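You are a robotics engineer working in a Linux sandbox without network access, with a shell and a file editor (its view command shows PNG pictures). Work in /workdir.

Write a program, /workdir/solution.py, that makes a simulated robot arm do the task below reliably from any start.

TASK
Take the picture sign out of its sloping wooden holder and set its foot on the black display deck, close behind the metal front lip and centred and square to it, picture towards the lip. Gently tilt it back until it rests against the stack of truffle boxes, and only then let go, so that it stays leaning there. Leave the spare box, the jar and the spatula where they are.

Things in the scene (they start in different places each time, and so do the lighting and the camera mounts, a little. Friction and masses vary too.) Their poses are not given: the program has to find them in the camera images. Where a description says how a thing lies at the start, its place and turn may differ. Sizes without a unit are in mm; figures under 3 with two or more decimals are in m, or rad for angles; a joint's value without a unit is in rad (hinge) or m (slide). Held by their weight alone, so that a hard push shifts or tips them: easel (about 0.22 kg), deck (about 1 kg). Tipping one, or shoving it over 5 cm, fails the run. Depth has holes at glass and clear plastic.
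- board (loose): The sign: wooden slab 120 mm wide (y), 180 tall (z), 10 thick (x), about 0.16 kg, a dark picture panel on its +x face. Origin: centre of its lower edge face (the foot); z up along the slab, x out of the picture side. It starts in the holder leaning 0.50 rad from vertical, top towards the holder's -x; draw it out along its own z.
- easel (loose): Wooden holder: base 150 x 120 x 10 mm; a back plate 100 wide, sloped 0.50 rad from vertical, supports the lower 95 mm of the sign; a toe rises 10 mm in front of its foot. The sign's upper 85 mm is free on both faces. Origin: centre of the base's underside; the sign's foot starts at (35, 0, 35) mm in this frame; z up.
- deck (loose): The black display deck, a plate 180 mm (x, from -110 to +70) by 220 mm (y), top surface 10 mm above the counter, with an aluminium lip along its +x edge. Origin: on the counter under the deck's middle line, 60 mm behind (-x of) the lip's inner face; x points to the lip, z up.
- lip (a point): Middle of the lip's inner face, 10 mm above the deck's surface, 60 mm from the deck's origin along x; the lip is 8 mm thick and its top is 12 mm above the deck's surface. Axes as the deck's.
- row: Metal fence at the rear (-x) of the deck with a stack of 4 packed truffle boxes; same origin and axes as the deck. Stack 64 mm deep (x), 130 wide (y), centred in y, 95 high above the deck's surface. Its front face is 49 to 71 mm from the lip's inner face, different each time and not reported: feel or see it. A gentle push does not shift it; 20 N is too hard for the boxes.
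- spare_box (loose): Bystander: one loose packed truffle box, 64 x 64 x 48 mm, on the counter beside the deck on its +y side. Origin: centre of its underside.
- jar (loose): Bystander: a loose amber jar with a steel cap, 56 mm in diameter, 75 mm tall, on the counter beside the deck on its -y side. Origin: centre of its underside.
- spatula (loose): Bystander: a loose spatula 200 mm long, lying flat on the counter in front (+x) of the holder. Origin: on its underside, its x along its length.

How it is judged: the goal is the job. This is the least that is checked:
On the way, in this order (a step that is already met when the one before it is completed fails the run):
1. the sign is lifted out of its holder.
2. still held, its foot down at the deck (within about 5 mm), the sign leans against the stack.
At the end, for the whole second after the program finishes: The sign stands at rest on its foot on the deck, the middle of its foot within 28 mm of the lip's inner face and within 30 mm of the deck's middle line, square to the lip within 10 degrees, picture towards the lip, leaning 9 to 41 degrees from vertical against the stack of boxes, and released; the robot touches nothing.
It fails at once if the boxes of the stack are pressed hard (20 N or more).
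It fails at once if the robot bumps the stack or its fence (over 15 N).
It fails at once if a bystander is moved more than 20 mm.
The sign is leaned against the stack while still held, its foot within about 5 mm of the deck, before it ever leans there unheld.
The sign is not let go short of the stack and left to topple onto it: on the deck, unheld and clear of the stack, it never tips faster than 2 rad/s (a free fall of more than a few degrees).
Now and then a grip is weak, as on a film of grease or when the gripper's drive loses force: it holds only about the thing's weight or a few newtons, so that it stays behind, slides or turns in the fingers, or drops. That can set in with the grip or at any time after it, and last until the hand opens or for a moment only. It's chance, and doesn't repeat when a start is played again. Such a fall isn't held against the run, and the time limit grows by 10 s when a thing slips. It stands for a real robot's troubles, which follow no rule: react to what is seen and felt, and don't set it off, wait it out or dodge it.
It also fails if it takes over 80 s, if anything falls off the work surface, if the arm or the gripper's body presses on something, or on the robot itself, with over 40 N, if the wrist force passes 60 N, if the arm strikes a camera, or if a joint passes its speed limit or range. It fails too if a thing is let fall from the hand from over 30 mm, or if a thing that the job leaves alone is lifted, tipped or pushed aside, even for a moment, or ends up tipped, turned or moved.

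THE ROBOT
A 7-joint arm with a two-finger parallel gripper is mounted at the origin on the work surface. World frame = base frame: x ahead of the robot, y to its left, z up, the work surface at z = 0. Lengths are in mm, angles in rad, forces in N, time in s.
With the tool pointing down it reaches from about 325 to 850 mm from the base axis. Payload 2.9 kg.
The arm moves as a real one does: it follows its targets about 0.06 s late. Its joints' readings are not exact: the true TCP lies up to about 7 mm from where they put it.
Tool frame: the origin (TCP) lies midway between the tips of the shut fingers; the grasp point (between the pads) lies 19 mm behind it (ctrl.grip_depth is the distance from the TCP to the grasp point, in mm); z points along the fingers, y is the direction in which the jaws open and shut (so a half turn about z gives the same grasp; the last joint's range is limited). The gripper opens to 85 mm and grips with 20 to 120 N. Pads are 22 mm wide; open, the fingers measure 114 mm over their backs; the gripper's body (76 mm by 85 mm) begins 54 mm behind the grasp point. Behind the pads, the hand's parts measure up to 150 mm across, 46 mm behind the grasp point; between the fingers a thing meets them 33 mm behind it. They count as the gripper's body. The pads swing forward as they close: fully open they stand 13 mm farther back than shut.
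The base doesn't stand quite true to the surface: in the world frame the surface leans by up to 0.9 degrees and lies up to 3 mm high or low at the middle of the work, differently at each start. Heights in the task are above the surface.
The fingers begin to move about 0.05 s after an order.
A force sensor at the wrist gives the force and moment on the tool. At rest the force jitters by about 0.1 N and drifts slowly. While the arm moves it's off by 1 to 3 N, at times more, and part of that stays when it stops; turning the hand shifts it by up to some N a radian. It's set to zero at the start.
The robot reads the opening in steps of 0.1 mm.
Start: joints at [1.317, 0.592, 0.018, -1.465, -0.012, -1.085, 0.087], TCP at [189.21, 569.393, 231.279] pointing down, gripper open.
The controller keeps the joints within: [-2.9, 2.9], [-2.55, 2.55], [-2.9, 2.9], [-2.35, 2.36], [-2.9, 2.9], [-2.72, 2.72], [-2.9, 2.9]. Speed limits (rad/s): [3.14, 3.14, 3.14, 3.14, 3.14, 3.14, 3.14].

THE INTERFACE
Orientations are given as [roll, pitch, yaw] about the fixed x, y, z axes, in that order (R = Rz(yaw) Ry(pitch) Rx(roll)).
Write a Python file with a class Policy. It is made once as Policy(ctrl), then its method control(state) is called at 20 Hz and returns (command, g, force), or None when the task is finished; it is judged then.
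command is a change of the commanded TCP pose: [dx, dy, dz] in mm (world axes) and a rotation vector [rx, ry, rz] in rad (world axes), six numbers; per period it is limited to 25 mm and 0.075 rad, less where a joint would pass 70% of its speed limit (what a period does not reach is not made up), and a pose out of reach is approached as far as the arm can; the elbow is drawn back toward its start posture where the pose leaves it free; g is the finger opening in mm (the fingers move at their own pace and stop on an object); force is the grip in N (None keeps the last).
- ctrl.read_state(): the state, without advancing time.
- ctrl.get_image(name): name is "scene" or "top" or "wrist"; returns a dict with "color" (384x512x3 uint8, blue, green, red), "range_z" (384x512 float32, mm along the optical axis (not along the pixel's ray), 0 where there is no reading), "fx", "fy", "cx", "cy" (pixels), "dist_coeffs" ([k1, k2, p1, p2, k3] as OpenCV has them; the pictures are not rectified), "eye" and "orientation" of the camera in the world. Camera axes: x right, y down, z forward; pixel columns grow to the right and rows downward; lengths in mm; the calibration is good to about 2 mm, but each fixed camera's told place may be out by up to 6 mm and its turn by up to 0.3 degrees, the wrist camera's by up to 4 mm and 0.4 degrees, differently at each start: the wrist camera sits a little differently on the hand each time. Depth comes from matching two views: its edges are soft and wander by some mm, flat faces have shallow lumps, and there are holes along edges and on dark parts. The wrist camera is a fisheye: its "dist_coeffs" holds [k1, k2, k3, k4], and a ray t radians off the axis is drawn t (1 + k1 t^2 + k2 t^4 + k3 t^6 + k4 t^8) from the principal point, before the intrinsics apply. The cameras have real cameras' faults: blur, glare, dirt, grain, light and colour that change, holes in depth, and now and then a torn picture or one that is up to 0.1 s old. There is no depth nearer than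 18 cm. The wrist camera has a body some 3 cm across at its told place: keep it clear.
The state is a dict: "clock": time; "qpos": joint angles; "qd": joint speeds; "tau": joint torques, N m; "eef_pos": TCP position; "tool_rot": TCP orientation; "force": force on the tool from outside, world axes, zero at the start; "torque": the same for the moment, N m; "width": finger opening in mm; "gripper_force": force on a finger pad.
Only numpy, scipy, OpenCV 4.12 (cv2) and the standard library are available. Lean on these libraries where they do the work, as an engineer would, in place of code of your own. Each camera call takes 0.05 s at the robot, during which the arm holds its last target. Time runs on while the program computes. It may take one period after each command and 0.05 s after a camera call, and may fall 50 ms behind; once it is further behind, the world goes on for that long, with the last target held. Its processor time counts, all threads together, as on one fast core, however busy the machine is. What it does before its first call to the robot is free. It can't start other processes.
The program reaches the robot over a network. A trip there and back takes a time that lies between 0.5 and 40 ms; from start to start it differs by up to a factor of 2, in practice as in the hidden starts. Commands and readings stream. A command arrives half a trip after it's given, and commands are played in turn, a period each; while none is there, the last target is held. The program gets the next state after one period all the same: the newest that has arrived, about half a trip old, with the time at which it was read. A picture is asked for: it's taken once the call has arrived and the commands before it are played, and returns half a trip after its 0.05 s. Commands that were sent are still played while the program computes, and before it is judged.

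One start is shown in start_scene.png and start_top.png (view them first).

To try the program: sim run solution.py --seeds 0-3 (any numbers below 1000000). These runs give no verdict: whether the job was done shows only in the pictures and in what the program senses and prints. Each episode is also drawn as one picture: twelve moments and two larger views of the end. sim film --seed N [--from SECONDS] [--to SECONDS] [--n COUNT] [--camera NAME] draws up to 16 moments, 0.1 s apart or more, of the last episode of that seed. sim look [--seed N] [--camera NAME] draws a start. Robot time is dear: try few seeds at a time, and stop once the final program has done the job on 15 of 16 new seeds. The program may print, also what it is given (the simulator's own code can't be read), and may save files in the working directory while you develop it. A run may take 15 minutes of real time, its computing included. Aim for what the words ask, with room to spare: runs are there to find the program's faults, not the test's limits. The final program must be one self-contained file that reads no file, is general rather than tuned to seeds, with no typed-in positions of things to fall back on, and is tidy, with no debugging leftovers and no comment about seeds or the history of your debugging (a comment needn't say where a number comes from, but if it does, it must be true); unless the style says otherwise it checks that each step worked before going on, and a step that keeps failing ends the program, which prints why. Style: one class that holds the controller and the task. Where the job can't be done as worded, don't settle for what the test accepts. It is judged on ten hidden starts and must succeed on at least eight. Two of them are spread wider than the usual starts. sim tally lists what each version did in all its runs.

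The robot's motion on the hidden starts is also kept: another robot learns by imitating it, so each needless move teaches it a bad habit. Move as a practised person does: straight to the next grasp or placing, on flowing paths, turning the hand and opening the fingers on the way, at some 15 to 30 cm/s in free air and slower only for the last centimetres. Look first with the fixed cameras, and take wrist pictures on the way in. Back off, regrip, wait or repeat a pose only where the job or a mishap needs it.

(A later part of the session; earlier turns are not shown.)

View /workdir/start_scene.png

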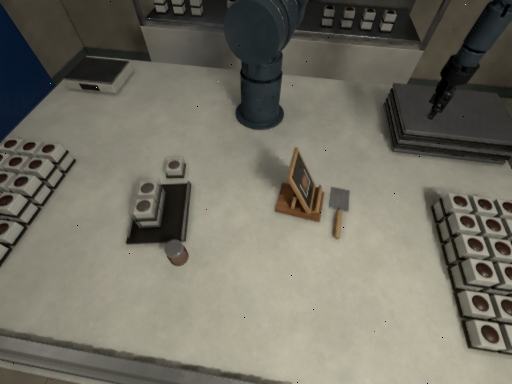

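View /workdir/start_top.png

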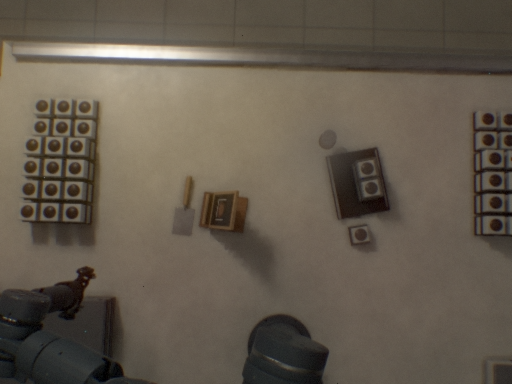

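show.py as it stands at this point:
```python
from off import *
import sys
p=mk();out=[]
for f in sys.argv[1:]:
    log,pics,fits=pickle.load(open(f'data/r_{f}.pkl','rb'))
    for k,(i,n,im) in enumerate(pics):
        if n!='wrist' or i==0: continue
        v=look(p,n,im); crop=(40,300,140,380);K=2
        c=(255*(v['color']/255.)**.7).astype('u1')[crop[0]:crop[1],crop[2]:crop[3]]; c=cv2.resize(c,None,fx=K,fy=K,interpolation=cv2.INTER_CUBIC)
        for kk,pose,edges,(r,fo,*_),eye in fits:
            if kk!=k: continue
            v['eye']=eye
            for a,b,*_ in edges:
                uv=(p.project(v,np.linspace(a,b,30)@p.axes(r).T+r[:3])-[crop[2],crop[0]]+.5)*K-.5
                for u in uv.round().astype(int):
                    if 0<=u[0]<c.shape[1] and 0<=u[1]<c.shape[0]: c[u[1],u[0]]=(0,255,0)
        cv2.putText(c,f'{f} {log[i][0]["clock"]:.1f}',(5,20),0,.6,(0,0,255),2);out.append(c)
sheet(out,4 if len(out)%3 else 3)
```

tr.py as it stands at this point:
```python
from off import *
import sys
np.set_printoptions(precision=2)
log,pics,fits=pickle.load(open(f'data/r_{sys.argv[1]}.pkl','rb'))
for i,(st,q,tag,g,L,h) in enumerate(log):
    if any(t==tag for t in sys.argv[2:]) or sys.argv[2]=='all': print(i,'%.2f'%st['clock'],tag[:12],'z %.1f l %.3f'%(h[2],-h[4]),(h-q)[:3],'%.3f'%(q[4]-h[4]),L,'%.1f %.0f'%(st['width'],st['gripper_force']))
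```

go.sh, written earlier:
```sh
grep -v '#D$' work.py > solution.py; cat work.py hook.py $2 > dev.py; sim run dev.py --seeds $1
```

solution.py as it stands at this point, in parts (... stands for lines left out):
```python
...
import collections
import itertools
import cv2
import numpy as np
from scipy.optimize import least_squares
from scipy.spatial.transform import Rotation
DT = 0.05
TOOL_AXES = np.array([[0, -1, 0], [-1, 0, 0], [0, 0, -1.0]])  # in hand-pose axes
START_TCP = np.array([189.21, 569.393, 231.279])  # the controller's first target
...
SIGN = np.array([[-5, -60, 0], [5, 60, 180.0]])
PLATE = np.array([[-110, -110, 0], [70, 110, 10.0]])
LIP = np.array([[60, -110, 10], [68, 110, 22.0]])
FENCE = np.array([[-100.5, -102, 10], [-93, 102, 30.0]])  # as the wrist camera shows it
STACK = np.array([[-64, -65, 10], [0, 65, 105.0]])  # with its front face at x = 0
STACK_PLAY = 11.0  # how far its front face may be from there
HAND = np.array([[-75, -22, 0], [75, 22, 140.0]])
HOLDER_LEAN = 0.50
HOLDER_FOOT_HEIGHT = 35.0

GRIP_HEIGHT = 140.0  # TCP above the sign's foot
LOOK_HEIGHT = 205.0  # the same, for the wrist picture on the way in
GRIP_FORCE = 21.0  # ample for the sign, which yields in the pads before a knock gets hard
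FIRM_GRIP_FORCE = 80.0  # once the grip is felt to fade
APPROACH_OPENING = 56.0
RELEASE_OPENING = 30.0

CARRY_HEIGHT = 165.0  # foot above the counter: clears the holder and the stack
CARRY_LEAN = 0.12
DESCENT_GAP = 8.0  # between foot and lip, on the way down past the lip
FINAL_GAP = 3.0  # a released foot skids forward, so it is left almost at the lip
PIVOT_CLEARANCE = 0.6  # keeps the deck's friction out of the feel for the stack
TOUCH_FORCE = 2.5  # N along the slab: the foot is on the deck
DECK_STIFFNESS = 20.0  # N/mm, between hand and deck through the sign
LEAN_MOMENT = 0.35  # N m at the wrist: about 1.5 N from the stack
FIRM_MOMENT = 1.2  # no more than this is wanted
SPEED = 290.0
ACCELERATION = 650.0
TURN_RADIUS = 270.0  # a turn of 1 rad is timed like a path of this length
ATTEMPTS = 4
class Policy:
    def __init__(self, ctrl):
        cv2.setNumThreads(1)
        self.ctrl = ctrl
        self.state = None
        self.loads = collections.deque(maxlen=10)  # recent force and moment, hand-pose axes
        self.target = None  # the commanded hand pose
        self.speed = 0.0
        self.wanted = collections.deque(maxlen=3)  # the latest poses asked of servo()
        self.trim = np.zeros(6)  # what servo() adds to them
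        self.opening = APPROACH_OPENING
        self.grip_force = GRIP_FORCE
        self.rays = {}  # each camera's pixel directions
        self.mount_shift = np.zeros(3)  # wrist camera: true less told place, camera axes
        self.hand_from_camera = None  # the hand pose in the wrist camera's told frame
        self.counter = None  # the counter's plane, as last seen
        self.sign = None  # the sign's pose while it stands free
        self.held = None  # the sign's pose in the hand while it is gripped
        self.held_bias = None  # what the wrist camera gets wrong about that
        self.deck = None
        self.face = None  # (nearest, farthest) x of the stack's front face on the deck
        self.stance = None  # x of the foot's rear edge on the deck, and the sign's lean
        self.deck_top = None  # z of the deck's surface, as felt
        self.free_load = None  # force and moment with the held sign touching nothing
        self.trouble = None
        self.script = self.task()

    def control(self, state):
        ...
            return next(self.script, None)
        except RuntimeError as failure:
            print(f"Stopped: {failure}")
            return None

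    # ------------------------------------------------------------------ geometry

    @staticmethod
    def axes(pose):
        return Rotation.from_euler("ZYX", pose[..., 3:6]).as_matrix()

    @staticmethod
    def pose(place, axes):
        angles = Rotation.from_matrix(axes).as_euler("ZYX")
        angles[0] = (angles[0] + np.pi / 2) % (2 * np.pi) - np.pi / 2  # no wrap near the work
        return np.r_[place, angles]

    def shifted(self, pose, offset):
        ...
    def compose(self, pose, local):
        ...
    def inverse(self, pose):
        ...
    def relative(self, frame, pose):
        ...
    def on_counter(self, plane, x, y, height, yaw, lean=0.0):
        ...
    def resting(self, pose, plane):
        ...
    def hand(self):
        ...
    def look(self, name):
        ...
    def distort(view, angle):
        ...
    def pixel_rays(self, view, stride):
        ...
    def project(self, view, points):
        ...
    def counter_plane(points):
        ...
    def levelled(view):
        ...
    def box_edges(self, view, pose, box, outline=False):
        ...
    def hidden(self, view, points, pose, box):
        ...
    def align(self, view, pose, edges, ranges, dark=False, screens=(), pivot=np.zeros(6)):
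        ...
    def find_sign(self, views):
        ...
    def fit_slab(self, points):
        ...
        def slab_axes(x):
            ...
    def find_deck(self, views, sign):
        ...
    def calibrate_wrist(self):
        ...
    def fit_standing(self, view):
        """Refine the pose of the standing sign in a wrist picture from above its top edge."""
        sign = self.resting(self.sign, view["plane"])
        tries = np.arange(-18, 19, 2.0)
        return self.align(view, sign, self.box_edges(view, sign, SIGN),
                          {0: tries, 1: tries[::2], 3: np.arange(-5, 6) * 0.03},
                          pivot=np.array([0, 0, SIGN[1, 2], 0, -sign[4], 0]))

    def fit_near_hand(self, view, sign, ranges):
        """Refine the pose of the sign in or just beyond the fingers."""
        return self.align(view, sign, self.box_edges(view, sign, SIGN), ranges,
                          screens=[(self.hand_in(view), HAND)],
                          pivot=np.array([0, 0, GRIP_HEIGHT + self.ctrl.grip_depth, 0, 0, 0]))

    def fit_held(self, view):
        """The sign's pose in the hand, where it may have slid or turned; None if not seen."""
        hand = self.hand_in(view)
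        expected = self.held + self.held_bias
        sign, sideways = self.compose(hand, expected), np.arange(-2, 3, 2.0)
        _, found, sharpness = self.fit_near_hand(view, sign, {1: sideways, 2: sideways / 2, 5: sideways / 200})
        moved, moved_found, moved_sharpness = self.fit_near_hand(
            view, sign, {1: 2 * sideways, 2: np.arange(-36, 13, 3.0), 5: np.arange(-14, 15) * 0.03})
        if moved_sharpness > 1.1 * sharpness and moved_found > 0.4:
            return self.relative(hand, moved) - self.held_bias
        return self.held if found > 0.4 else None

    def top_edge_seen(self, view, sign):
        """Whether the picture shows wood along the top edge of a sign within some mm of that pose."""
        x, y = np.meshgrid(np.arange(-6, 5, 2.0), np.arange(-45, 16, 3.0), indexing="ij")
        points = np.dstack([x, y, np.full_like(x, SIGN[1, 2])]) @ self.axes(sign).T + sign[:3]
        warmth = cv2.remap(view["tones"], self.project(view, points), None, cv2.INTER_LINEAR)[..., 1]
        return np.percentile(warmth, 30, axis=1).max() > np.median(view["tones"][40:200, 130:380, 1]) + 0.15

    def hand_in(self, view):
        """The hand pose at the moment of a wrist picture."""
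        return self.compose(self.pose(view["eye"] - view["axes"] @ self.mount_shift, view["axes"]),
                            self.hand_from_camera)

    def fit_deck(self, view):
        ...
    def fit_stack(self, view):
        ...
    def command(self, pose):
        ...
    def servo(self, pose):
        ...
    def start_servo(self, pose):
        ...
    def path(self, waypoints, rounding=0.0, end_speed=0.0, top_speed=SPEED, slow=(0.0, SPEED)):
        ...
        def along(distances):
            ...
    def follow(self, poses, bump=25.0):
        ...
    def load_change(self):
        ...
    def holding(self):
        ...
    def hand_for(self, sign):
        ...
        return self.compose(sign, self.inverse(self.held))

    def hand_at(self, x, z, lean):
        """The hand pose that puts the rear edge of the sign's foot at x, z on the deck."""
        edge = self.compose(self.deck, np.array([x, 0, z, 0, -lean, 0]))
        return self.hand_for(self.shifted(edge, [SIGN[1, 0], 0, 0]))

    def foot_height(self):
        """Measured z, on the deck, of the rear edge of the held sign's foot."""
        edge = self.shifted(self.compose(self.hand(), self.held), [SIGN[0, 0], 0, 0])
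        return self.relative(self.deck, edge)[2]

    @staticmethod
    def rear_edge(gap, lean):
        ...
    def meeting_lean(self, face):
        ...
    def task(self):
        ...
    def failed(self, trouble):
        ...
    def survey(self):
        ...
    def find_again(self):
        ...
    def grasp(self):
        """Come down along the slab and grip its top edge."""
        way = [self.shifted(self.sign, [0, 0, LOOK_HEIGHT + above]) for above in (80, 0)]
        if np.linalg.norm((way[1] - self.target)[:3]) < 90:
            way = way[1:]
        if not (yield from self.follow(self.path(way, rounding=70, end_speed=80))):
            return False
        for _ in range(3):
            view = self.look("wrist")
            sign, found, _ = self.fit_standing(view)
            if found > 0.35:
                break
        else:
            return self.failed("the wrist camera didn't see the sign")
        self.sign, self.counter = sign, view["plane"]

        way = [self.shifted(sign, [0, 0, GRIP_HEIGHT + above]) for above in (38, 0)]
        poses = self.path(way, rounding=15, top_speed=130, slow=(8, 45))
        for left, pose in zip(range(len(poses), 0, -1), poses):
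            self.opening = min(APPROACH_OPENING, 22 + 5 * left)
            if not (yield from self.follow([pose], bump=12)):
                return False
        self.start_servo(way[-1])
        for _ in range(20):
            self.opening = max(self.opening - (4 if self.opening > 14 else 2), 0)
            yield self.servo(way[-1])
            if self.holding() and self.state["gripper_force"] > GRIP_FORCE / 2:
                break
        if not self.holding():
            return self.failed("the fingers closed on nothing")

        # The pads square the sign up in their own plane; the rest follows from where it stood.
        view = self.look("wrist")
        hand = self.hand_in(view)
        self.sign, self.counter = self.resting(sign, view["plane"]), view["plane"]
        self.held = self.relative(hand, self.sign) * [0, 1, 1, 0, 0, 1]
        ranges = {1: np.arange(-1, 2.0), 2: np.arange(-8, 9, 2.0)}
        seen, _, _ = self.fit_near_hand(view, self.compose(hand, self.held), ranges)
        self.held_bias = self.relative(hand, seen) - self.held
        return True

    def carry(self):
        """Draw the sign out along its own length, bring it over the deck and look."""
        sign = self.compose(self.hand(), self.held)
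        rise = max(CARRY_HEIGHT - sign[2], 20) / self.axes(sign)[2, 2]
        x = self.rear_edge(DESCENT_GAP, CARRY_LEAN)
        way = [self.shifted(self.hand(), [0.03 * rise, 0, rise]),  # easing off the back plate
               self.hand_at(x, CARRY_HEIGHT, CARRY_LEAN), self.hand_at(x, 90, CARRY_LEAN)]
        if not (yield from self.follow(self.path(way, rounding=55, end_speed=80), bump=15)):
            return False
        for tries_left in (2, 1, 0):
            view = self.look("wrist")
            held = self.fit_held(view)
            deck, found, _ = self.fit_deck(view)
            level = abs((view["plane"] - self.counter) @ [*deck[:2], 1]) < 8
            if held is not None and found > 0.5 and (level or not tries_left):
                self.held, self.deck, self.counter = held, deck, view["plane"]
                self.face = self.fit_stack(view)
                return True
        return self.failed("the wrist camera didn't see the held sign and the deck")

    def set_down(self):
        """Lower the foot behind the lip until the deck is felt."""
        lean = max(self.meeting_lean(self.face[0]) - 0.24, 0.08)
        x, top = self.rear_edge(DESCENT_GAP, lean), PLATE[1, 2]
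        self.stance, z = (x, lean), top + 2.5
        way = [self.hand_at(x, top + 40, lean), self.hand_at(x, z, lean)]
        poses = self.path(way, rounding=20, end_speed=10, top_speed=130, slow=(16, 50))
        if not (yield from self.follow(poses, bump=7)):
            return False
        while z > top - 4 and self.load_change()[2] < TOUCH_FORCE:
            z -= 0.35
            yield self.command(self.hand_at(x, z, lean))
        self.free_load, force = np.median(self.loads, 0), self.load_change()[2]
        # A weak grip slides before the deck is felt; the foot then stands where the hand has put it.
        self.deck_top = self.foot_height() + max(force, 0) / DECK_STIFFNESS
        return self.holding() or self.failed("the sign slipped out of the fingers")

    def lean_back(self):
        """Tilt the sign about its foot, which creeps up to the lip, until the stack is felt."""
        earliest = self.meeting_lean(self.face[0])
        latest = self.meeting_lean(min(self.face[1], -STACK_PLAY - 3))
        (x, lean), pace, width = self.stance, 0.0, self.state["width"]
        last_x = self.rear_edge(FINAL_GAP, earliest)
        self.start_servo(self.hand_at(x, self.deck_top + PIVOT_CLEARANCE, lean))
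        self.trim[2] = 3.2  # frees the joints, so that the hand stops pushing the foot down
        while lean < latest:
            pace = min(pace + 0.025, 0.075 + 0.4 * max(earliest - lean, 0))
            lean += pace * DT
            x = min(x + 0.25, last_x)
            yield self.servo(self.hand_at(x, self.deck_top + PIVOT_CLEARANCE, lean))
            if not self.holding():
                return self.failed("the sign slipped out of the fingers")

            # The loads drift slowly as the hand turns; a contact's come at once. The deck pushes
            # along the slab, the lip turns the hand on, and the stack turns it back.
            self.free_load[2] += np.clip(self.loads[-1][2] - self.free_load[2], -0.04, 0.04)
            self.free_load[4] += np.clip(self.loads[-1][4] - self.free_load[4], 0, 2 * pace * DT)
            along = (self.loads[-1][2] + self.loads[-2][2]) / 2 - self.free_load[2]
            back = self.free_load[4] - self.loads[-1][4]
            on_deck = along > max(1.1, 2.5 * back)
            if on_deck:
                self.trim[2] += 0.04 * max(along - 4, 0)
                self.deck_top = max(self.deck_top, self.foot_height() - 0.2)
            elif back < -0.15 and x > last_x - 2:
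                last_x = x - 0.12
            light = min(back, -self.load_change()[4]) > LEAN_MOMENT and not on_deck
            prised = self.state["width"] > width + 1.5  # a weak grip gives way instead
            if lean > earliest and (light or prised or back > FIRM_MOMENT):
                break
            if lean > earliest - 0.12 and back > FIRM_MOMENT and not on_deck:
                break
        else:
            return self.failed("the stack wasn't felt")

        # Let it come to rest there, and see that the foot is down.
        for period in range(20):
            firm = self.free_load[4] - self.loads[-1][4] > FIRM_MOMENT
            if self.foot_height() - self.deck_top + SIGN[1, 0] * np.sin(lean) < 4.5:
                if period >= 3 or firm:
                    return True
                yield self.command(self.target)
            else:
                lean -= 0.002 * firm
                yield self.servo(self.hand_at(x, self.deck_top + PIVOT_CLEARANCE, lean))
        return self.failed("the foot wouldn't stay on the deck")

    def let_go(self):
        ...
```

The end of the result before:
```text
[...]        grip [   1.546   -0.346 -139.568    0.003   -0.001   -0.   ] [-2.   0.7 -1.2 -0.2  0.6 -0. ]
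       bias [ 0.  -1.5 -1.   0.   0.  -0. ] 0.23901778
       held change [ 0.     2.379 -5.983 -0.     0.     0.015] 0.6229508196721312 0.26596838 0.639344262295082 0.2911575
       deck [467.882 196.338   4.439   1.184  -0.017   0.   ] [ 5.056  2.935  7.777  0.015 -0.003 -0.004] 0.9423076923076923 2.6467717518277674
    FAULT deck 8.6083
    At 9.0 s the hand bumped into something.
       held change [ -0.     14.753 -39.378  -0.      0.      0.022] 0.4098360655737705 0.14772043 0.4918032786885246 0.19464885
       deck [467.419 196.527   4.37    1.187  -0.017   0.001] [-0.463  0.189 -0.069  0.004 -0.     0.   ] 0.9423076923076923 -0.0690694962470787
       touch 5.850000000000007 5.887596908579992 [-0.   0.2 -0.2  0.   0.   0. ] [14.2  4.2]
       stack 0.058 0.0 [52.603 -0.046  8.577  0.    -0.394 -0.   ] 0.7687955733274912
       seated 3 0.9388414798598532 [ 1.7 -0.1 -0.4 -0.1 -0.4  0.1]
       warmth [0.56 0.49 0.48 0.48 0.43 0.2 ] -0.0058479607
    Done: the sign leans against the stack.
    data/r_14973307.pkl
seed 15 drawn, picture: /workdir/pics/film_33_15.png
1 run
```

```bash
cd /workdir; python3 show.py 14973307 14949133; python3 tr.py 14973307 all | sed -n '160,185p'
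```

View /workdir/pics/d.png

```text
159 8.21 carry/follow z 269.0 l 0.148 [ 2.56  3.44 31.56] 0.015 [-0.19 -1.24 -0.35  0.07 -0.03 -0.06] 9.7 23
160 8.26 carry/follow z 257.7 l 0.144 [ 2.25  1.22 26.63] 0.010 [-2.07 -1.42 -2.28 -0.03  0.2  -0.05] 9.7 23
161 8.31 carry/follow z 248.0 l 0.140 [ 1.73 -0.53 21.81] 0.006 [-2.83 -0.26 -3.81  0.04  0.24 -0.06] 9.7 23
162 8.36 set_down/fol z 240.7 l 0.138 [ 0.97 -2.28 19.64] 0.008 [-2.6  -0.05 -2.47  0.03  0.17 -0.07] 9.7 23
163 8.46 set_down/fol z 231.9 l 0.137 [ 0.29 -3.43 16.74] 0.011 [-3.01 -0.55 -1.65  0.14  0.2  -0.07] 9.7 23
164 8.51 set_down/fol z 229.8 l 0.137 [ 0.64 -3.75 20.59] 0.015 [-3.59 -2.11  1.27  0.    0.26 -0.07] 9.7 23
165 8.56 set_down/fol z 224.8 l 0.138 [ 1.31 -1.9  21.57] 0.019 [-1.44 -1.54  0.3  -0.04  0.04 -0.07] 9.7 23
166 8.61 set_down/fol z 216.5 l 0.134 [ 0.65 -0.13 19.39] 0.018 [-1.4   0.09 -1.28  0.04  0.12 -0.06] 9.7 23
167 8.66 set_down/fol z 207.9 l 0.128 [ 0.02  0.91 16.92] 0.014 [-0.73 -1.02 -1.92  0.02  0.05 -0.07] 9.7 23
168 8.71 set_down/fol z 199.6 l 0.121 [-0.41  1.   14.68] 0.008 [-0.36 -1.31 -0.04  0.02  0.04 -0.06] 11.9 0
169 8.76 set_down/fol z 191.6 l 0.115 [-0.61  0.85 12.67] 0.004 [-2.05 -1.31  0.19  0.02  0.05 -0.06] 12.0 0
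170 8.81 set_down/fol z 184.5 l 0.112 [-0.65  0.86 10.36] 0.001 [-2.21 -0.62 -1.71  0.03  0.03 -0.06] 12.0 0
171 8.86 set_down/fol z 178.2 l 0.111 [-0.53  0.69  7.41] -0.001 [-2.55 -1.18  0.95  0.08  0.12 -0.06] 12.0 0
172 8.91 set_down/fol z 172.8 l 0.109 [-0.57  0.09  4.57] -0.003 [-2.09 -0.75  0.04  0.01  0.07 -0.07] 12.0 0
173 8.96 set_down/fol z 169.8 l 0.109 [0. 0. 0.] 0.000 [-1.7   0.29 14.78  0.99 -0.05 -0.11] 9.1 78
174 9.01 carry/follow z 168.7 l 0.109 [ 1.39 -0.4  -2.84] 0.001 [-1.01 -5.2  22.07  0.47 -0.26 -0.13] 9.1 80
175 9.06 carry/follow z 168.5 l 0.108 [ 1.49 -0.8  -4.89] -0.000 [ 0.37 -3.85 22.2   1.04 -0.81 -0.22] 9.1 79
176 9.11 carry/follow z 168.7 l 0.108 [ 1.09 -0.79 -8.22] -0.001 [ 1.02 -2.2   3.08 -0.05 -0.63 -0.15] 9.1 78
177 9.16 carry/follow z 167.9 l 0.105 [  0.48  -1.07 -14.21] -0.003 [ 0.43 -3.43  1.72 -0.21 -0.3  -0.11] 9.1 78
178 9.21 carry/follow z 167.7 l 0.099 [ -1.8   -2.1  -21.42] -0.009 [-1.82 -1.63 -2.63 -0.02 -0.03 -0.08] 9.7 30
179 9.26 carry/follow z 170.5 l 0.094 [ -4.49  -2.61 -27.03] -0.015 [-2.45 -0.74 -4.12  0.14  0.19 -0.06] 9.7 25
180 9.31 carry/follow z 177.6 l 0.093 [ -4.57  -2.13 -29.93] -0.016 [-1.76 -3.03 -3.26  0.1   0.04 -0.07] 9.1 78
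181 9.36 carry/follow z 187.5 l 0.096 [ -2.97  -1.23 -31.58] -0.013 [-1.25 -2.64 -2.42 -0.1   0.13 -0.07] 9.1 78
182 9.41 carry/follow z 198.3 l 0.098 [ -1.84  -0.48 -33.8 ] -0.011 [-1.79 -1.22 -2.74 -0.11  0.05 -0.06] 9.1 78
183 9.46 carry/follow z 210.1 l 0.099 [ -1.69  -0.21 -36.03] -0.010 [-2.02 -0.46 -3.96 -0.06  0.09 -0.06] 9.1 78
184 9.51 carry/follow z 223.2 l 0.099 [ -1.82  -0.14 -35.98] -0.010 [-2.14 -0.95 -1.92 -0.06  0.1  -0.07] 9.1 78
```

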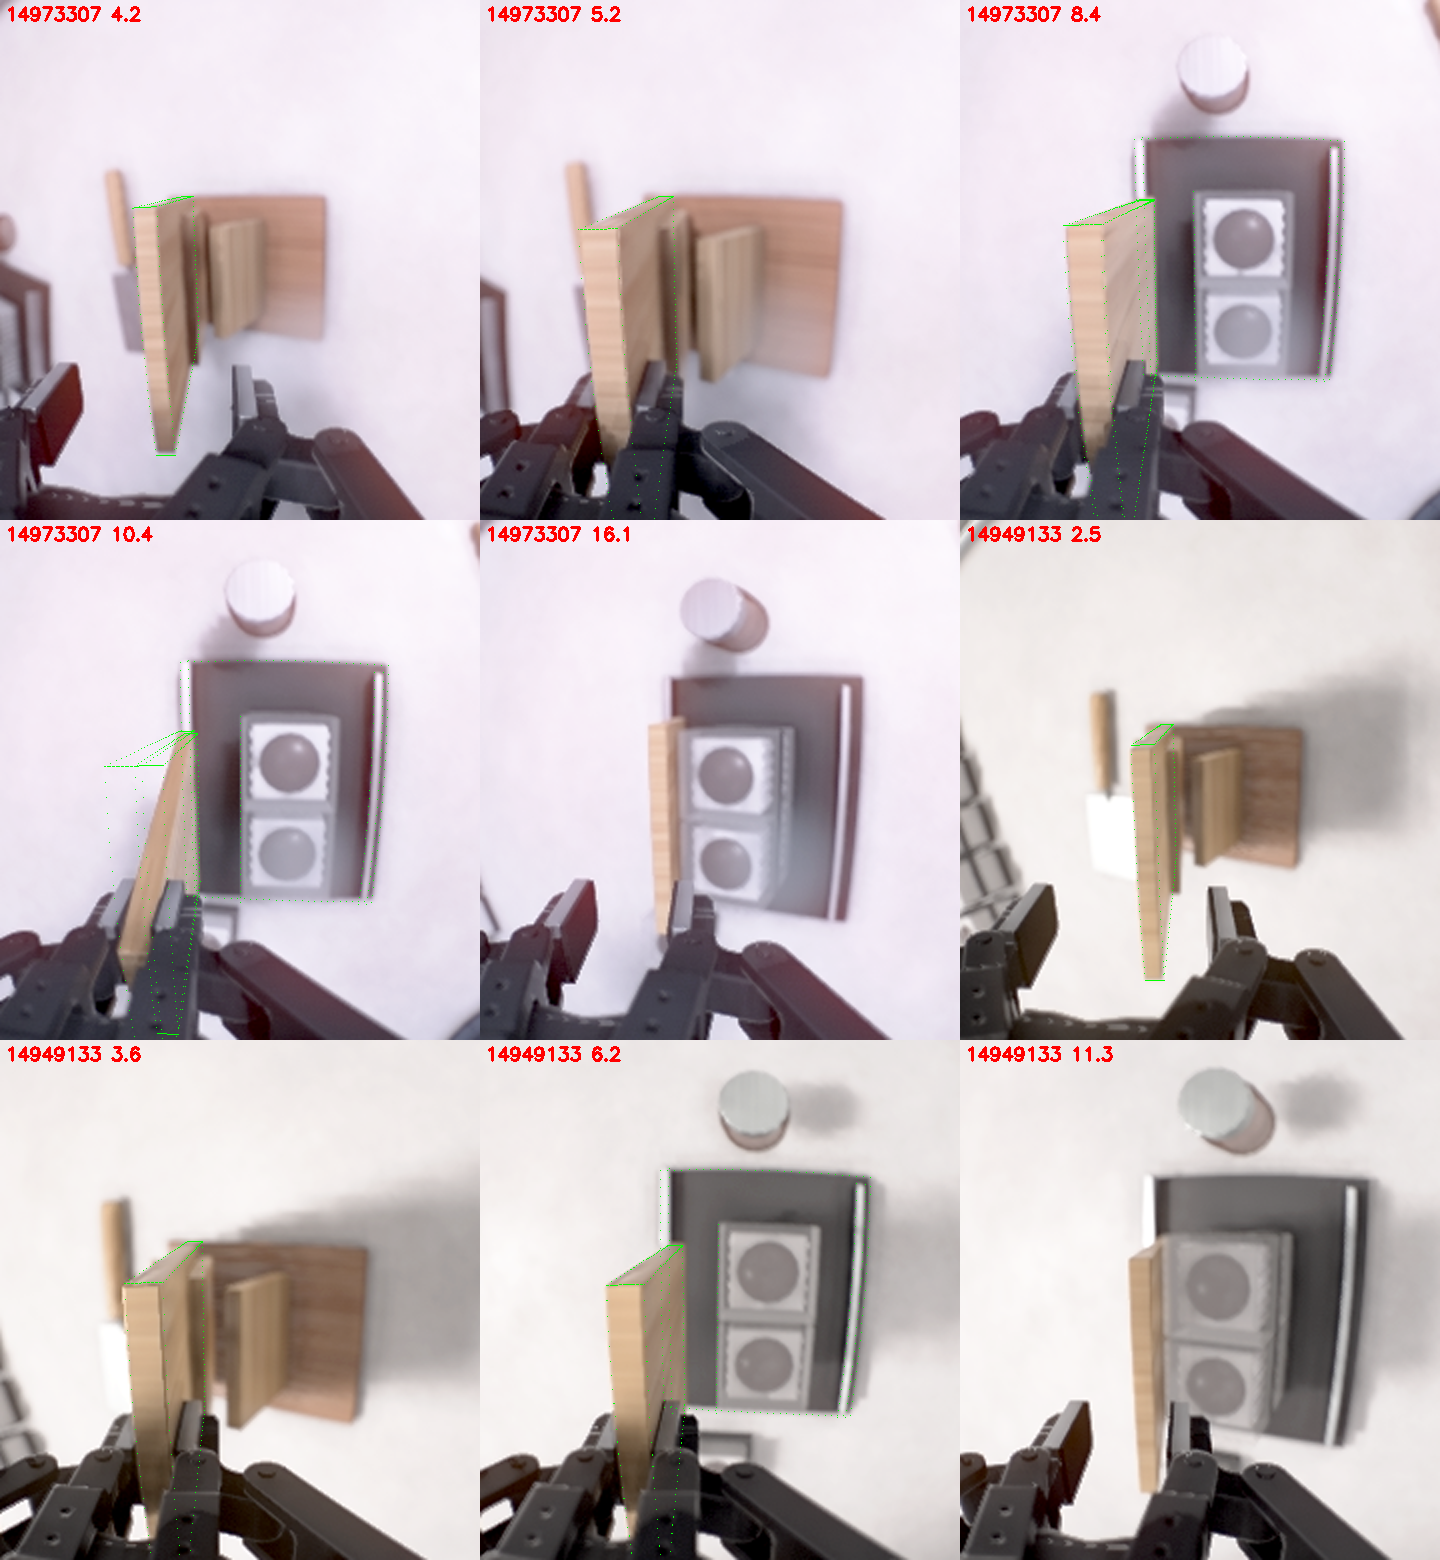

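```bash
cd /workdir; python3 - <<'E'
s=open('work.py').read()
def rep(a,b,n=1):
    global s
    assert s.count(a)==n,(a,s.count(a)); s=s.replace(a,b)
def cut(a,b,new):
    global s
    i=s.index(a);j=s.index(b,i) if b else len(s); s=s[:i]+new+s[j:]
rep("        self.held_bias = None  # what the wrist camera gets wrong about that\n","")
rep("        self.deck_top = None  # z of the deck's surface, as felt\n","")
rep("        self.stance = None  # x of the foot's rear edge on the deck, and the sign's lean\n","        self.doubt = 0.0  # how much lower than that its foot may hang\n")
rep("FIRM_GRIP_FORCE = 80.0","FIRM_GRIP_FORCE = 60.0")
cut("    def fit_near_hand(","    def top_edge_seen",'''    def fit_held(self, view):
        """The sign's pose in the hand, where it may have slid or turned; None if not seen."""
        hand = self.hand_in(view)
        sign = self.compose(hand, self.held)

        def fit(sideways, lengthways, turns):
            return self.align(view, sign, self.box_edges(view, sign, SIGN),
                              {1: sideways, 2: lengthways, 5: turns}, screens=[(hand, HAND)],
                              pivot=np.array([0, 0, self.ctrl.grip_depth - self.held[2], 0, 0, 0]))

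        steps = np.arange(-1, 2.0)
        _, found, sharpness = fit(2 * steps, 3 * steps - 1, 0.012 * steps)
        moved, moved_found, moved_sharpness = fit(
            np.arange(-6, 7, 3.0), np.arange(-36, 13, 3.0), np.arange(-14, 15) * 0.03)
        print('   held change', (self.relative(hand, moved) - self.held).round(3), found, sharpness, moved_found, moved_sharpness)#D
        if moved_sharpness > 1.08 * sharpness and moved_found > 0.5:
            return self.relative(hand, moved)
        return self.held if found > 0.45 else None

''')
cut("        # The pads square the sign up","    def carry",'''        # The pads square the sign up in their own plane; the rest follows from where it stood.
        self.held, self.opening, self.doubt = self.relative(self.hand(), sign) * [0, 1, 1, 0, 0, 1], 0, 2.5
        print('   grip', self.relative(self.hand(), self.sign).round(3), self.load_change().round(1))#D
        return True

''')
rep('''            return self.failed("the fingers closed on nothing")

''','''            return self.failed("the fingers closed on nothing")
''')
rep("                self.held, self.deck, self.counter = held,","                self.doubt += 6 * (held is not self.held)\n                self.held, self.deck, self.counter = held,")
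cut("    def foot_height(","    @staticmethod\n    def rear_edge",'''    def stance(self):
        """Measured x and z, on the deck, of the rear edge of the held sign's foot, and its lean."""
        edge = self.shifted(self.compose(self.hand(), self.held), [SIGN[0, 0], 0, 0])
        return self.relative(self.deck, edge)[[0, 2, 4]] * [1, 1, -1]

''')
cut("    def set_down(","    def lean_back",'''    def set_down(self):
        """Lower the foot behind the lip until the deck is felt."""
        lean = max(self.meeting_lean(self.face[0]) - 0.24, 0.08)
        x, top = self.rear_edge(DESCENT_GAP, lean), PLATE[1, 2]
        z = top + self.doubt
        way = [self.hand_at(x, z + 38, lean), self.hand_at(x, z, lean)]
        poses = self.path(way, rounding=20, end_speed=10, top_speed=130, slow=(16, 50))
        if not (yield from self.follow(poses, bump=7)):
            return False
        while self.load_change()[2] < TOUCH_FORCE:
            if not self.holding():
                return self.failed("the sign slipped out of the fingers")
            if z < top - 16:
                return self.failed("the deck wasn't felt")
            z -= 0.35
            yield self.command(self.hand_at(x, z, lean))
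        self.free_load = np.median(self.loads, 0)
        # The deck's height is well known, so the touch tells how far the sign reaches from the hand.
        excess = self.stance()[1] + self.load_change()[2] / DECK_STIFFNESS - top
        self.held = self.shifted(self.held, [0, 0, -excess / np.cos(lean)])
        print('   touch', round(excess, 2), self.stance().round(2), self.load_change().round(1), np.round(self.face, 1))#D
        return True

''')
rep('''        (x, lean), pace, width = self.stance, 0.0, self.state["width"]''','''        (x, _, lean), top = self.stance(), PLATE[1, 2]
        pace, width = 0.0, self.state["width"]''')
s=s.replace("self.deck_top","top").replace("self.foot_height()","self.stance()[1]")
open('work.py','w').write(s)
E
for m in stay:10 back:12 deck:15; do (echo "MODE='${m%:*}'"; sed "s/foot<80/foot<200/; s/'deck':5/'deck':12/; s/else 12)/else 16)/" fault.py) > f_$$.py; bash go.sh ${m#*:} f_$$.py; done; rm f_$$.py
```

```text
seed 10: ran (17.37 s)
  peaks (forces smoothed over 0.04 s; joint_speed as a share of its limit): {'wrist_N': 7.31, 'joint_speed': 0.37}
  printed:
       sign [ 488.161 -195.361   33.665    1.737   -0.504    0.005] [-0.559 -0.671  4.502 -0.009  0.006 -0.005] 0.6788990825688074
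       grip [   0.046   -0.368 -141.181    0.001   -0.001    0.   ] [-0.   0.7 -1.4  0.1  0.1 -0. ]
    FAULT stay 5.2083
    At 5.5 s the sign slipped out of the fingers.
       sign [ 488.544 -198.211   33.712    1.735   -0.503    0.005] [-2.717 -1.919  0.068  0.011  0.001 -0.   ] 0.6442307692307693
       grip [  -2.448    2.486 -138.256   -0.004    0.003    0.001] [-1.1 -0.2 -1.1  0.   0.2  0. ]
       held change [ 0.     0.964 -3.37   0.    -0.     0.004] 0.6333333333333333 0.36507967 0.6333333333333333 0.36499682
       deck [524.309 108.52    0.629   1.263  -0.006   0.003] [ 2.473  9.725  4.349  0.041 -0.002 -0.01 ] 0.9333333333333333 1.2945796245704573
       touch 1.03 [41.69  9.77  0.1 ] [ 0.6  0.6  4.5  0.2  0.  -0. ] [14.4  4.4]
       stack 0.061 0.0 [52.747 -0.65  13.573  0.001 -0.396 -0.002] 1.6436100335248014
       seated 3 1.964478531742774 [ 0.1 -0.3  0.1  0.  -0.   0. ]
       warmth [0.64 0.67 0.68 0.67 0.59 0.26] 0.09505434
    Done: the sign leans against the stack.
    data/r_15062620.pkl
seed 10 drawn, picture: /workdir/pics/film_34_10.png
1 run
seed 12: ran (15.37 s)
  peaks (forces smoothed over 0.04 s; joint_speed as a share of its limit): {'wrist_N': 15.27, 'joint_speed': 0.19}
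  printed:
       sign [553.622 392.705  35.178   1.251  -0.5    -0.02 ] [-2.328  4.442  4.776  0.02  -0.003 -0.003] 0.6078431372549019
       grip [   0.928   -0.369 -138.274    0.002   -0.001   -0.002] [ 4.4  0.7  1.9  0.2 -0.7  0. ]
    FAULT back 3.8083
    At 4.1 s the sign slipped out of the fingers.
    At 4.3 s the sign slipped out of the fingers.
       sign [560.722 385.579  35.496   1.254  -0.5    -0.02 ] [-2.499  3.281  0.106  0.023  0.    -0.001] 0.6346153846153846
       grip [  -2.163    0.846 -139.977    0.001    0.003    0.001] [ 5.5  0.   4.2  0.1 -1.4 -0. ]
       held change [-0.    -0.814 -0.746  0.     0.    -0.008] 0.6842105263157895 0.35991752 0.631578947368421 0.36017823
       deck [ 456.31  -176.011    2.687    1.283    0.004   -0.017] [-0.356 -9.867  4.722  0.052  0.002 -0.003] 0.93 1.0228603073738696
       touch 1.38 [42.02  9.76  0.1 ] [-0.3  0.3  4.8  0.2  0.1  0. ] [14.  4.]
       stack 0.065 0.0 [52.653  0.105 12.676  0.001 -0.404  0.   ] 0.7119246449979659
       seated 2 0.6053507446661648 [ 5.1 -0.3  1.4 -0.2 -1.3  0.1]
       warmth [0.63 0.61 0.62 0.62 0.59 0.41] 0.03125108
    Done: the sign leans against the stack.
    data/r_15082387.pkl
seed 12 drawn, picture: /workdir/pics/film_35_12.png
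1 run
seed 15: ran (19.12 s)
  peaks (forces smoothed over 0.04 s; joint_speed as a share of its limit): {'wrist_N': 6.55, 'joint_speed': 0.34}
  printed:
       sign [ 524.974 -201.758   33.502    1.402   -0.509    0.   ] [ 0.995  0.005  7.574  0.023  0.006 -0.002] 0.8679245283018868
       grip [   1.651   -0.369 -139.402    0.002   -0.       0.   ] [-2.   0.7 -1.2 -0.2  0.6 -0. ]
       held change [-0.    -0.904 -3.374 -0.     0.     0.004] 0.6333333333333333 0.30143884 0.6666666666666666 0.3007523
       deck [467.882 196.338   4.377   1.184  -0.017   0.   ] [ 5.056  2.935  7.714  0.015 -0.003 -0.005] 0.9423076923076923 2.4669653695883196
    FAULT deck 8.3083
    At 8.7 s the sign slipped out of the fingers.
       sign [503.062 235.264  17.373   1.232  -0.108   0.001] [ 1.173 10.267 -0.16   0.034  0.     0.   ] 0.4519230769230769
       grip [   0.992    0.983 -140.098    0.002   -0.       0.002] [-2.1 -0.6  0.1 -0.1  0.3  0. ]
       held change [ 0.     1.2   -7.119  0.     0.     0.008] 0.6610169491525424 0.29868162 0.6610169491525424 0.29855585
       deck [467.419 196.527   4.346   1.187  -0.017   0.001] [-0.463  0.189 -0.031  0.004  0.     0.001] 0.9345794392523364 0.11831978341233913
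       touch 1.73 [42.2   9.84  0.09] [-0.1  0.2  3.3  0.2  0.1  0. ] [14.7  4.7]
       stack 0.08 0.1 [52.915 -0.027 12.971  0.002 -0.412 -0.001] 0.96992864694014
       seated 3 1.2344230767166717 [ 1.8 -0.7  4.2 -0.2  0.2  0.1]
       warmth [0.57 0.5  0.49 0.49 0.47 0.22] -0.011627983
    Done: the sign leans against the stack.
    data/r_15106343.pkl
seed 15 drawn, picture: /workdir/pics/film_36_15.png
1 run
```

```bash
cd /workdir; for f in 15062620 15106343 15082387; do python3 tr.py $f lean_back let_go | tail -13; echo; done
```

View /workdir/pics/film_36_15.png

```text
285 14.67 lean_back z 143.1 l 0.375 [0.47 0.9  0.66] -0.007 [ 1.49 -1.16 -2.07  0.01  0.54 -0.01] 9.8 21
286 14.72 lean_back z 143.0 l 0.379 [0.53 0.9  0.8 ] -0.007 [ 1.32 -1.15 -2.08  0.02  0.54 -0.02] 9.8 21
287 14.77 lean_back z 142.9 l 0.383 [0.6  0.9  0.96] -0.007 [ 1.64 -0.72 -2.58  0.02  0.56 -0.01] 9.8 21
288 14.82 lean_back z 142.8 l 0.387 [0.69 0.88 1.16] -0.007 [ 1.89 -0.97 -3.    0.02  0.55 -0.02] 9.8 21
289 14.87 lean_back z 142.8 l 0.391 [0.79 0.85 1.39] -0.007 [ 1.36 -1.43 -1.85  0.02  0.55 -0.  ] 9.8 21
290 14.92 lean_back z 142.7 l 0.394 [0.93 0.83 1.66] -0.007 [ 1.14 -0.95 -2.5   0.02  0.56 -0.01] 9.8 21
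291 14.97 lean_back z 142.7 l 0.398 [1.14 1.02 2.02] -0.007 [ 2.53 -1.01 -2.09  0.06  0.31  0.02] 9.8 21
292 15.02 lean_back z 142.7 l 0.402 [1.12 0.78 2.02] -0.003 [ 2.73 -0.96 -2.24  0.07  0.18  0.03] 9.8 21
293 15.07 lean_back z 142.7 l 0.406 [1.11 0.43 2.02] 0.001 [ 5.18 -0.64 -2.29  0.18 -0.41  0.07] 9.8 21
294 15.12 lean_back z 142.7 l 0.407 [1.19 0.11 2.  ] 0.002 [ 3.94 -1.63 -1.7   0.13 -0.18  0.06] 9.8 21
295 15.17 let_go z 142.8 l 0.407 [0. 0. 0.] 0.000 [ 1.63 -1.58 -1.92  0.02  0.54 -0.  ] 9.8 21
296 15.22 let_go z 142.7 l 0.407 [-0.02 -0.19 -0.03] 0.000 [ 2.8  -0.7  -1.65  0.09  0.18 -0.  ] 9.8 21
297 15.27 let_go z 142.8 l 0.408 [ 0.15 -0.02  0.04] 0.001 [ 1.98 -1.09 -0.7   0.01  0.41 -0.  ] 15.7 0

319 16.42 lean_back z 148.3 l 0.401 [0.42 0.84 0.4 ] -0.008 [-2.3  -1.17 -1.23  0.02  0.67 -0.04] 9.8 20
320 16.47 lean_back z 148.1 l 0.405 [0.42 0.84 0.41] -0.008 [-2.41 -1.9  -1.18  0.02  0.7  -0.03] 9.8 20
321 16.52 lean_back z 147.9 l 0.409 [0.41 0.83 0.41] -0.008 [-2.72 -0.99 -1.26  0.02  0.72 -0.03] 9.8 20
322 16.57 lean_back z 147.7 l 0.412 [0.46 0.93 0.41] -0.008 [-2.73 -1.41 -0.97  0.03  0.74 -0.04] 9.8 20
323 16.62 lean_back z 147.5 l 0.416 [0.48 0.98 0.43] -0.008 [-2.81 -1.29 -1.02  0.02  0.67  0.01] 9.8 21
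324 16.67 lean_back z 147.4 l 0.420 [0.58 1.17 0.53] -0.007 [-1.72 -1.27  0.14  0.06  0.52  0.09] 9.8 21
325 16.72 lean_back z 147.3 l 0.424 [0.7  1.44 0.69] -0.007 [ 0.28 -1.14 -0.23  0.09  0.29  0.17] 9.8 21
326 16.77 lean_back z 147.2 l 0.428 [0.65 1.33 0.65] -0.003 [ 2.14 -0.39  0.09  0.13  0.05  0.19] 9.8 22
327 16.82 lean_back z 147.2 l 0.432 [0.63 1.09 0.61] 0.001 [ 5.23 -0.63  2.61  0.21 -0.4   0.19] 9.8 24
328 16.87 lean_back z 147.2 l 0.433 [0.71 0.56 0.6 ] 0.002 [ 3.46 -0.89  3.75  0.19 -0.06  0.13] 9.8 25
329 16.92 let_go z 147.2 l 0.433 [0. 0. 0.] 0.000 [-0.24 -2.18  3.18 -0.18  0.75  0.07] 9.8 24
330 16.97 let_go z 147.2 l 0.433 [ 0.02 -0.06 -0.05] 0.000 [ 1.21 -1.25  6.41  0.09  0.43  0.06] 9.8 25
331 17.02 let_go z 147.0 l 0.434 [-0.46  0.28 -0.23] 0.001 [-1.11 -1.02  1.23  0.07  0.33 -0.07] 15.6 0

245 12.67 lean_back z 146.7 l 0.369 [0.26 0.95 0.28] -0.008 [ 1.6   0.05 -1.53  0.01  0.55  0.02] 9.8 21
246 12.72 lean_back z 146.6 l 0.373 [0.27 0.95 0.31] -0.008 [ 1.41  0.74 -2.06 -0.    0.55  0.03] 9.8 21
247 12.77 lean_back z 146.4 l 0.377 [0.29 0.94 0.34] -0.008 [ 1.75  0.22 -1.16  0.01  0.55  0.03] 9.8 21
248 12.82 lean_back z 146.2 l 0.380 [0.29 0.92 0.36] -0.008 [ 1.4   0.59 -1.36  0.02  0.56  0.02] 9.8 21
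249 12.87 lean_back z 146.0 l 0.384 [0.28 0.91 0.36] -0.008 [ 1.39 -0.18 -1.06  0.01  0.57  0.02] 9.8 21
250 12.92 lean_back z 145.8 l 0.388 [0.28 0.92 0.35] -0.008 [ 1.26 -0.09 -1.09  0.02  0.57  0.02] 9.8 21
251 12.97 lean_back z 145.7 l 0.392 [0.27 0.93 0.34] -0.008 [ 1.24 -0.13 -2.05  0.02  0.58  0.03] 9.8 21
252 13.02 lean_back z 145.5 l 0.396 [0.28 1.11 0.37] -0.007 [ 2.31 -0.2  -1.1   0.01  0.36  0.07] 9.8 21
253 13.07 lean_back z 145.4 l 0.400 [0.2  0.9  0.24] -0.003 [ 3.24 -0.23 -1.34 -0.    0.16  0.09] 9.8 21
254 13.12 lean_back z 145.2 l 0.404 [0.11 0.64 0.09] 0.001 [ 5.2   0.18 -0.46 -0.04 -0.35  0.14] 9.8 21
255 13.17 let_go z 145.0 l 0.406 [0. 0. 0.] 0.000 [ 6.41 -0.35  0.07 -0.15 -0.77  0.17] 9.8 21
256 13.22 let_go z 145.0 l 0.405 [0.12 0.21 0.01] -0.000 [ 3.57  0.6  -1.36  0.05 -0.    0.12] 9.8 21
257 13.27 let_go z 145.1 l 0.405 [ 0.31 -0.32  0.14] -0.001 [ 2.   -0.17  0.23 -0.01  0.42  0.03] 15.7 0
```

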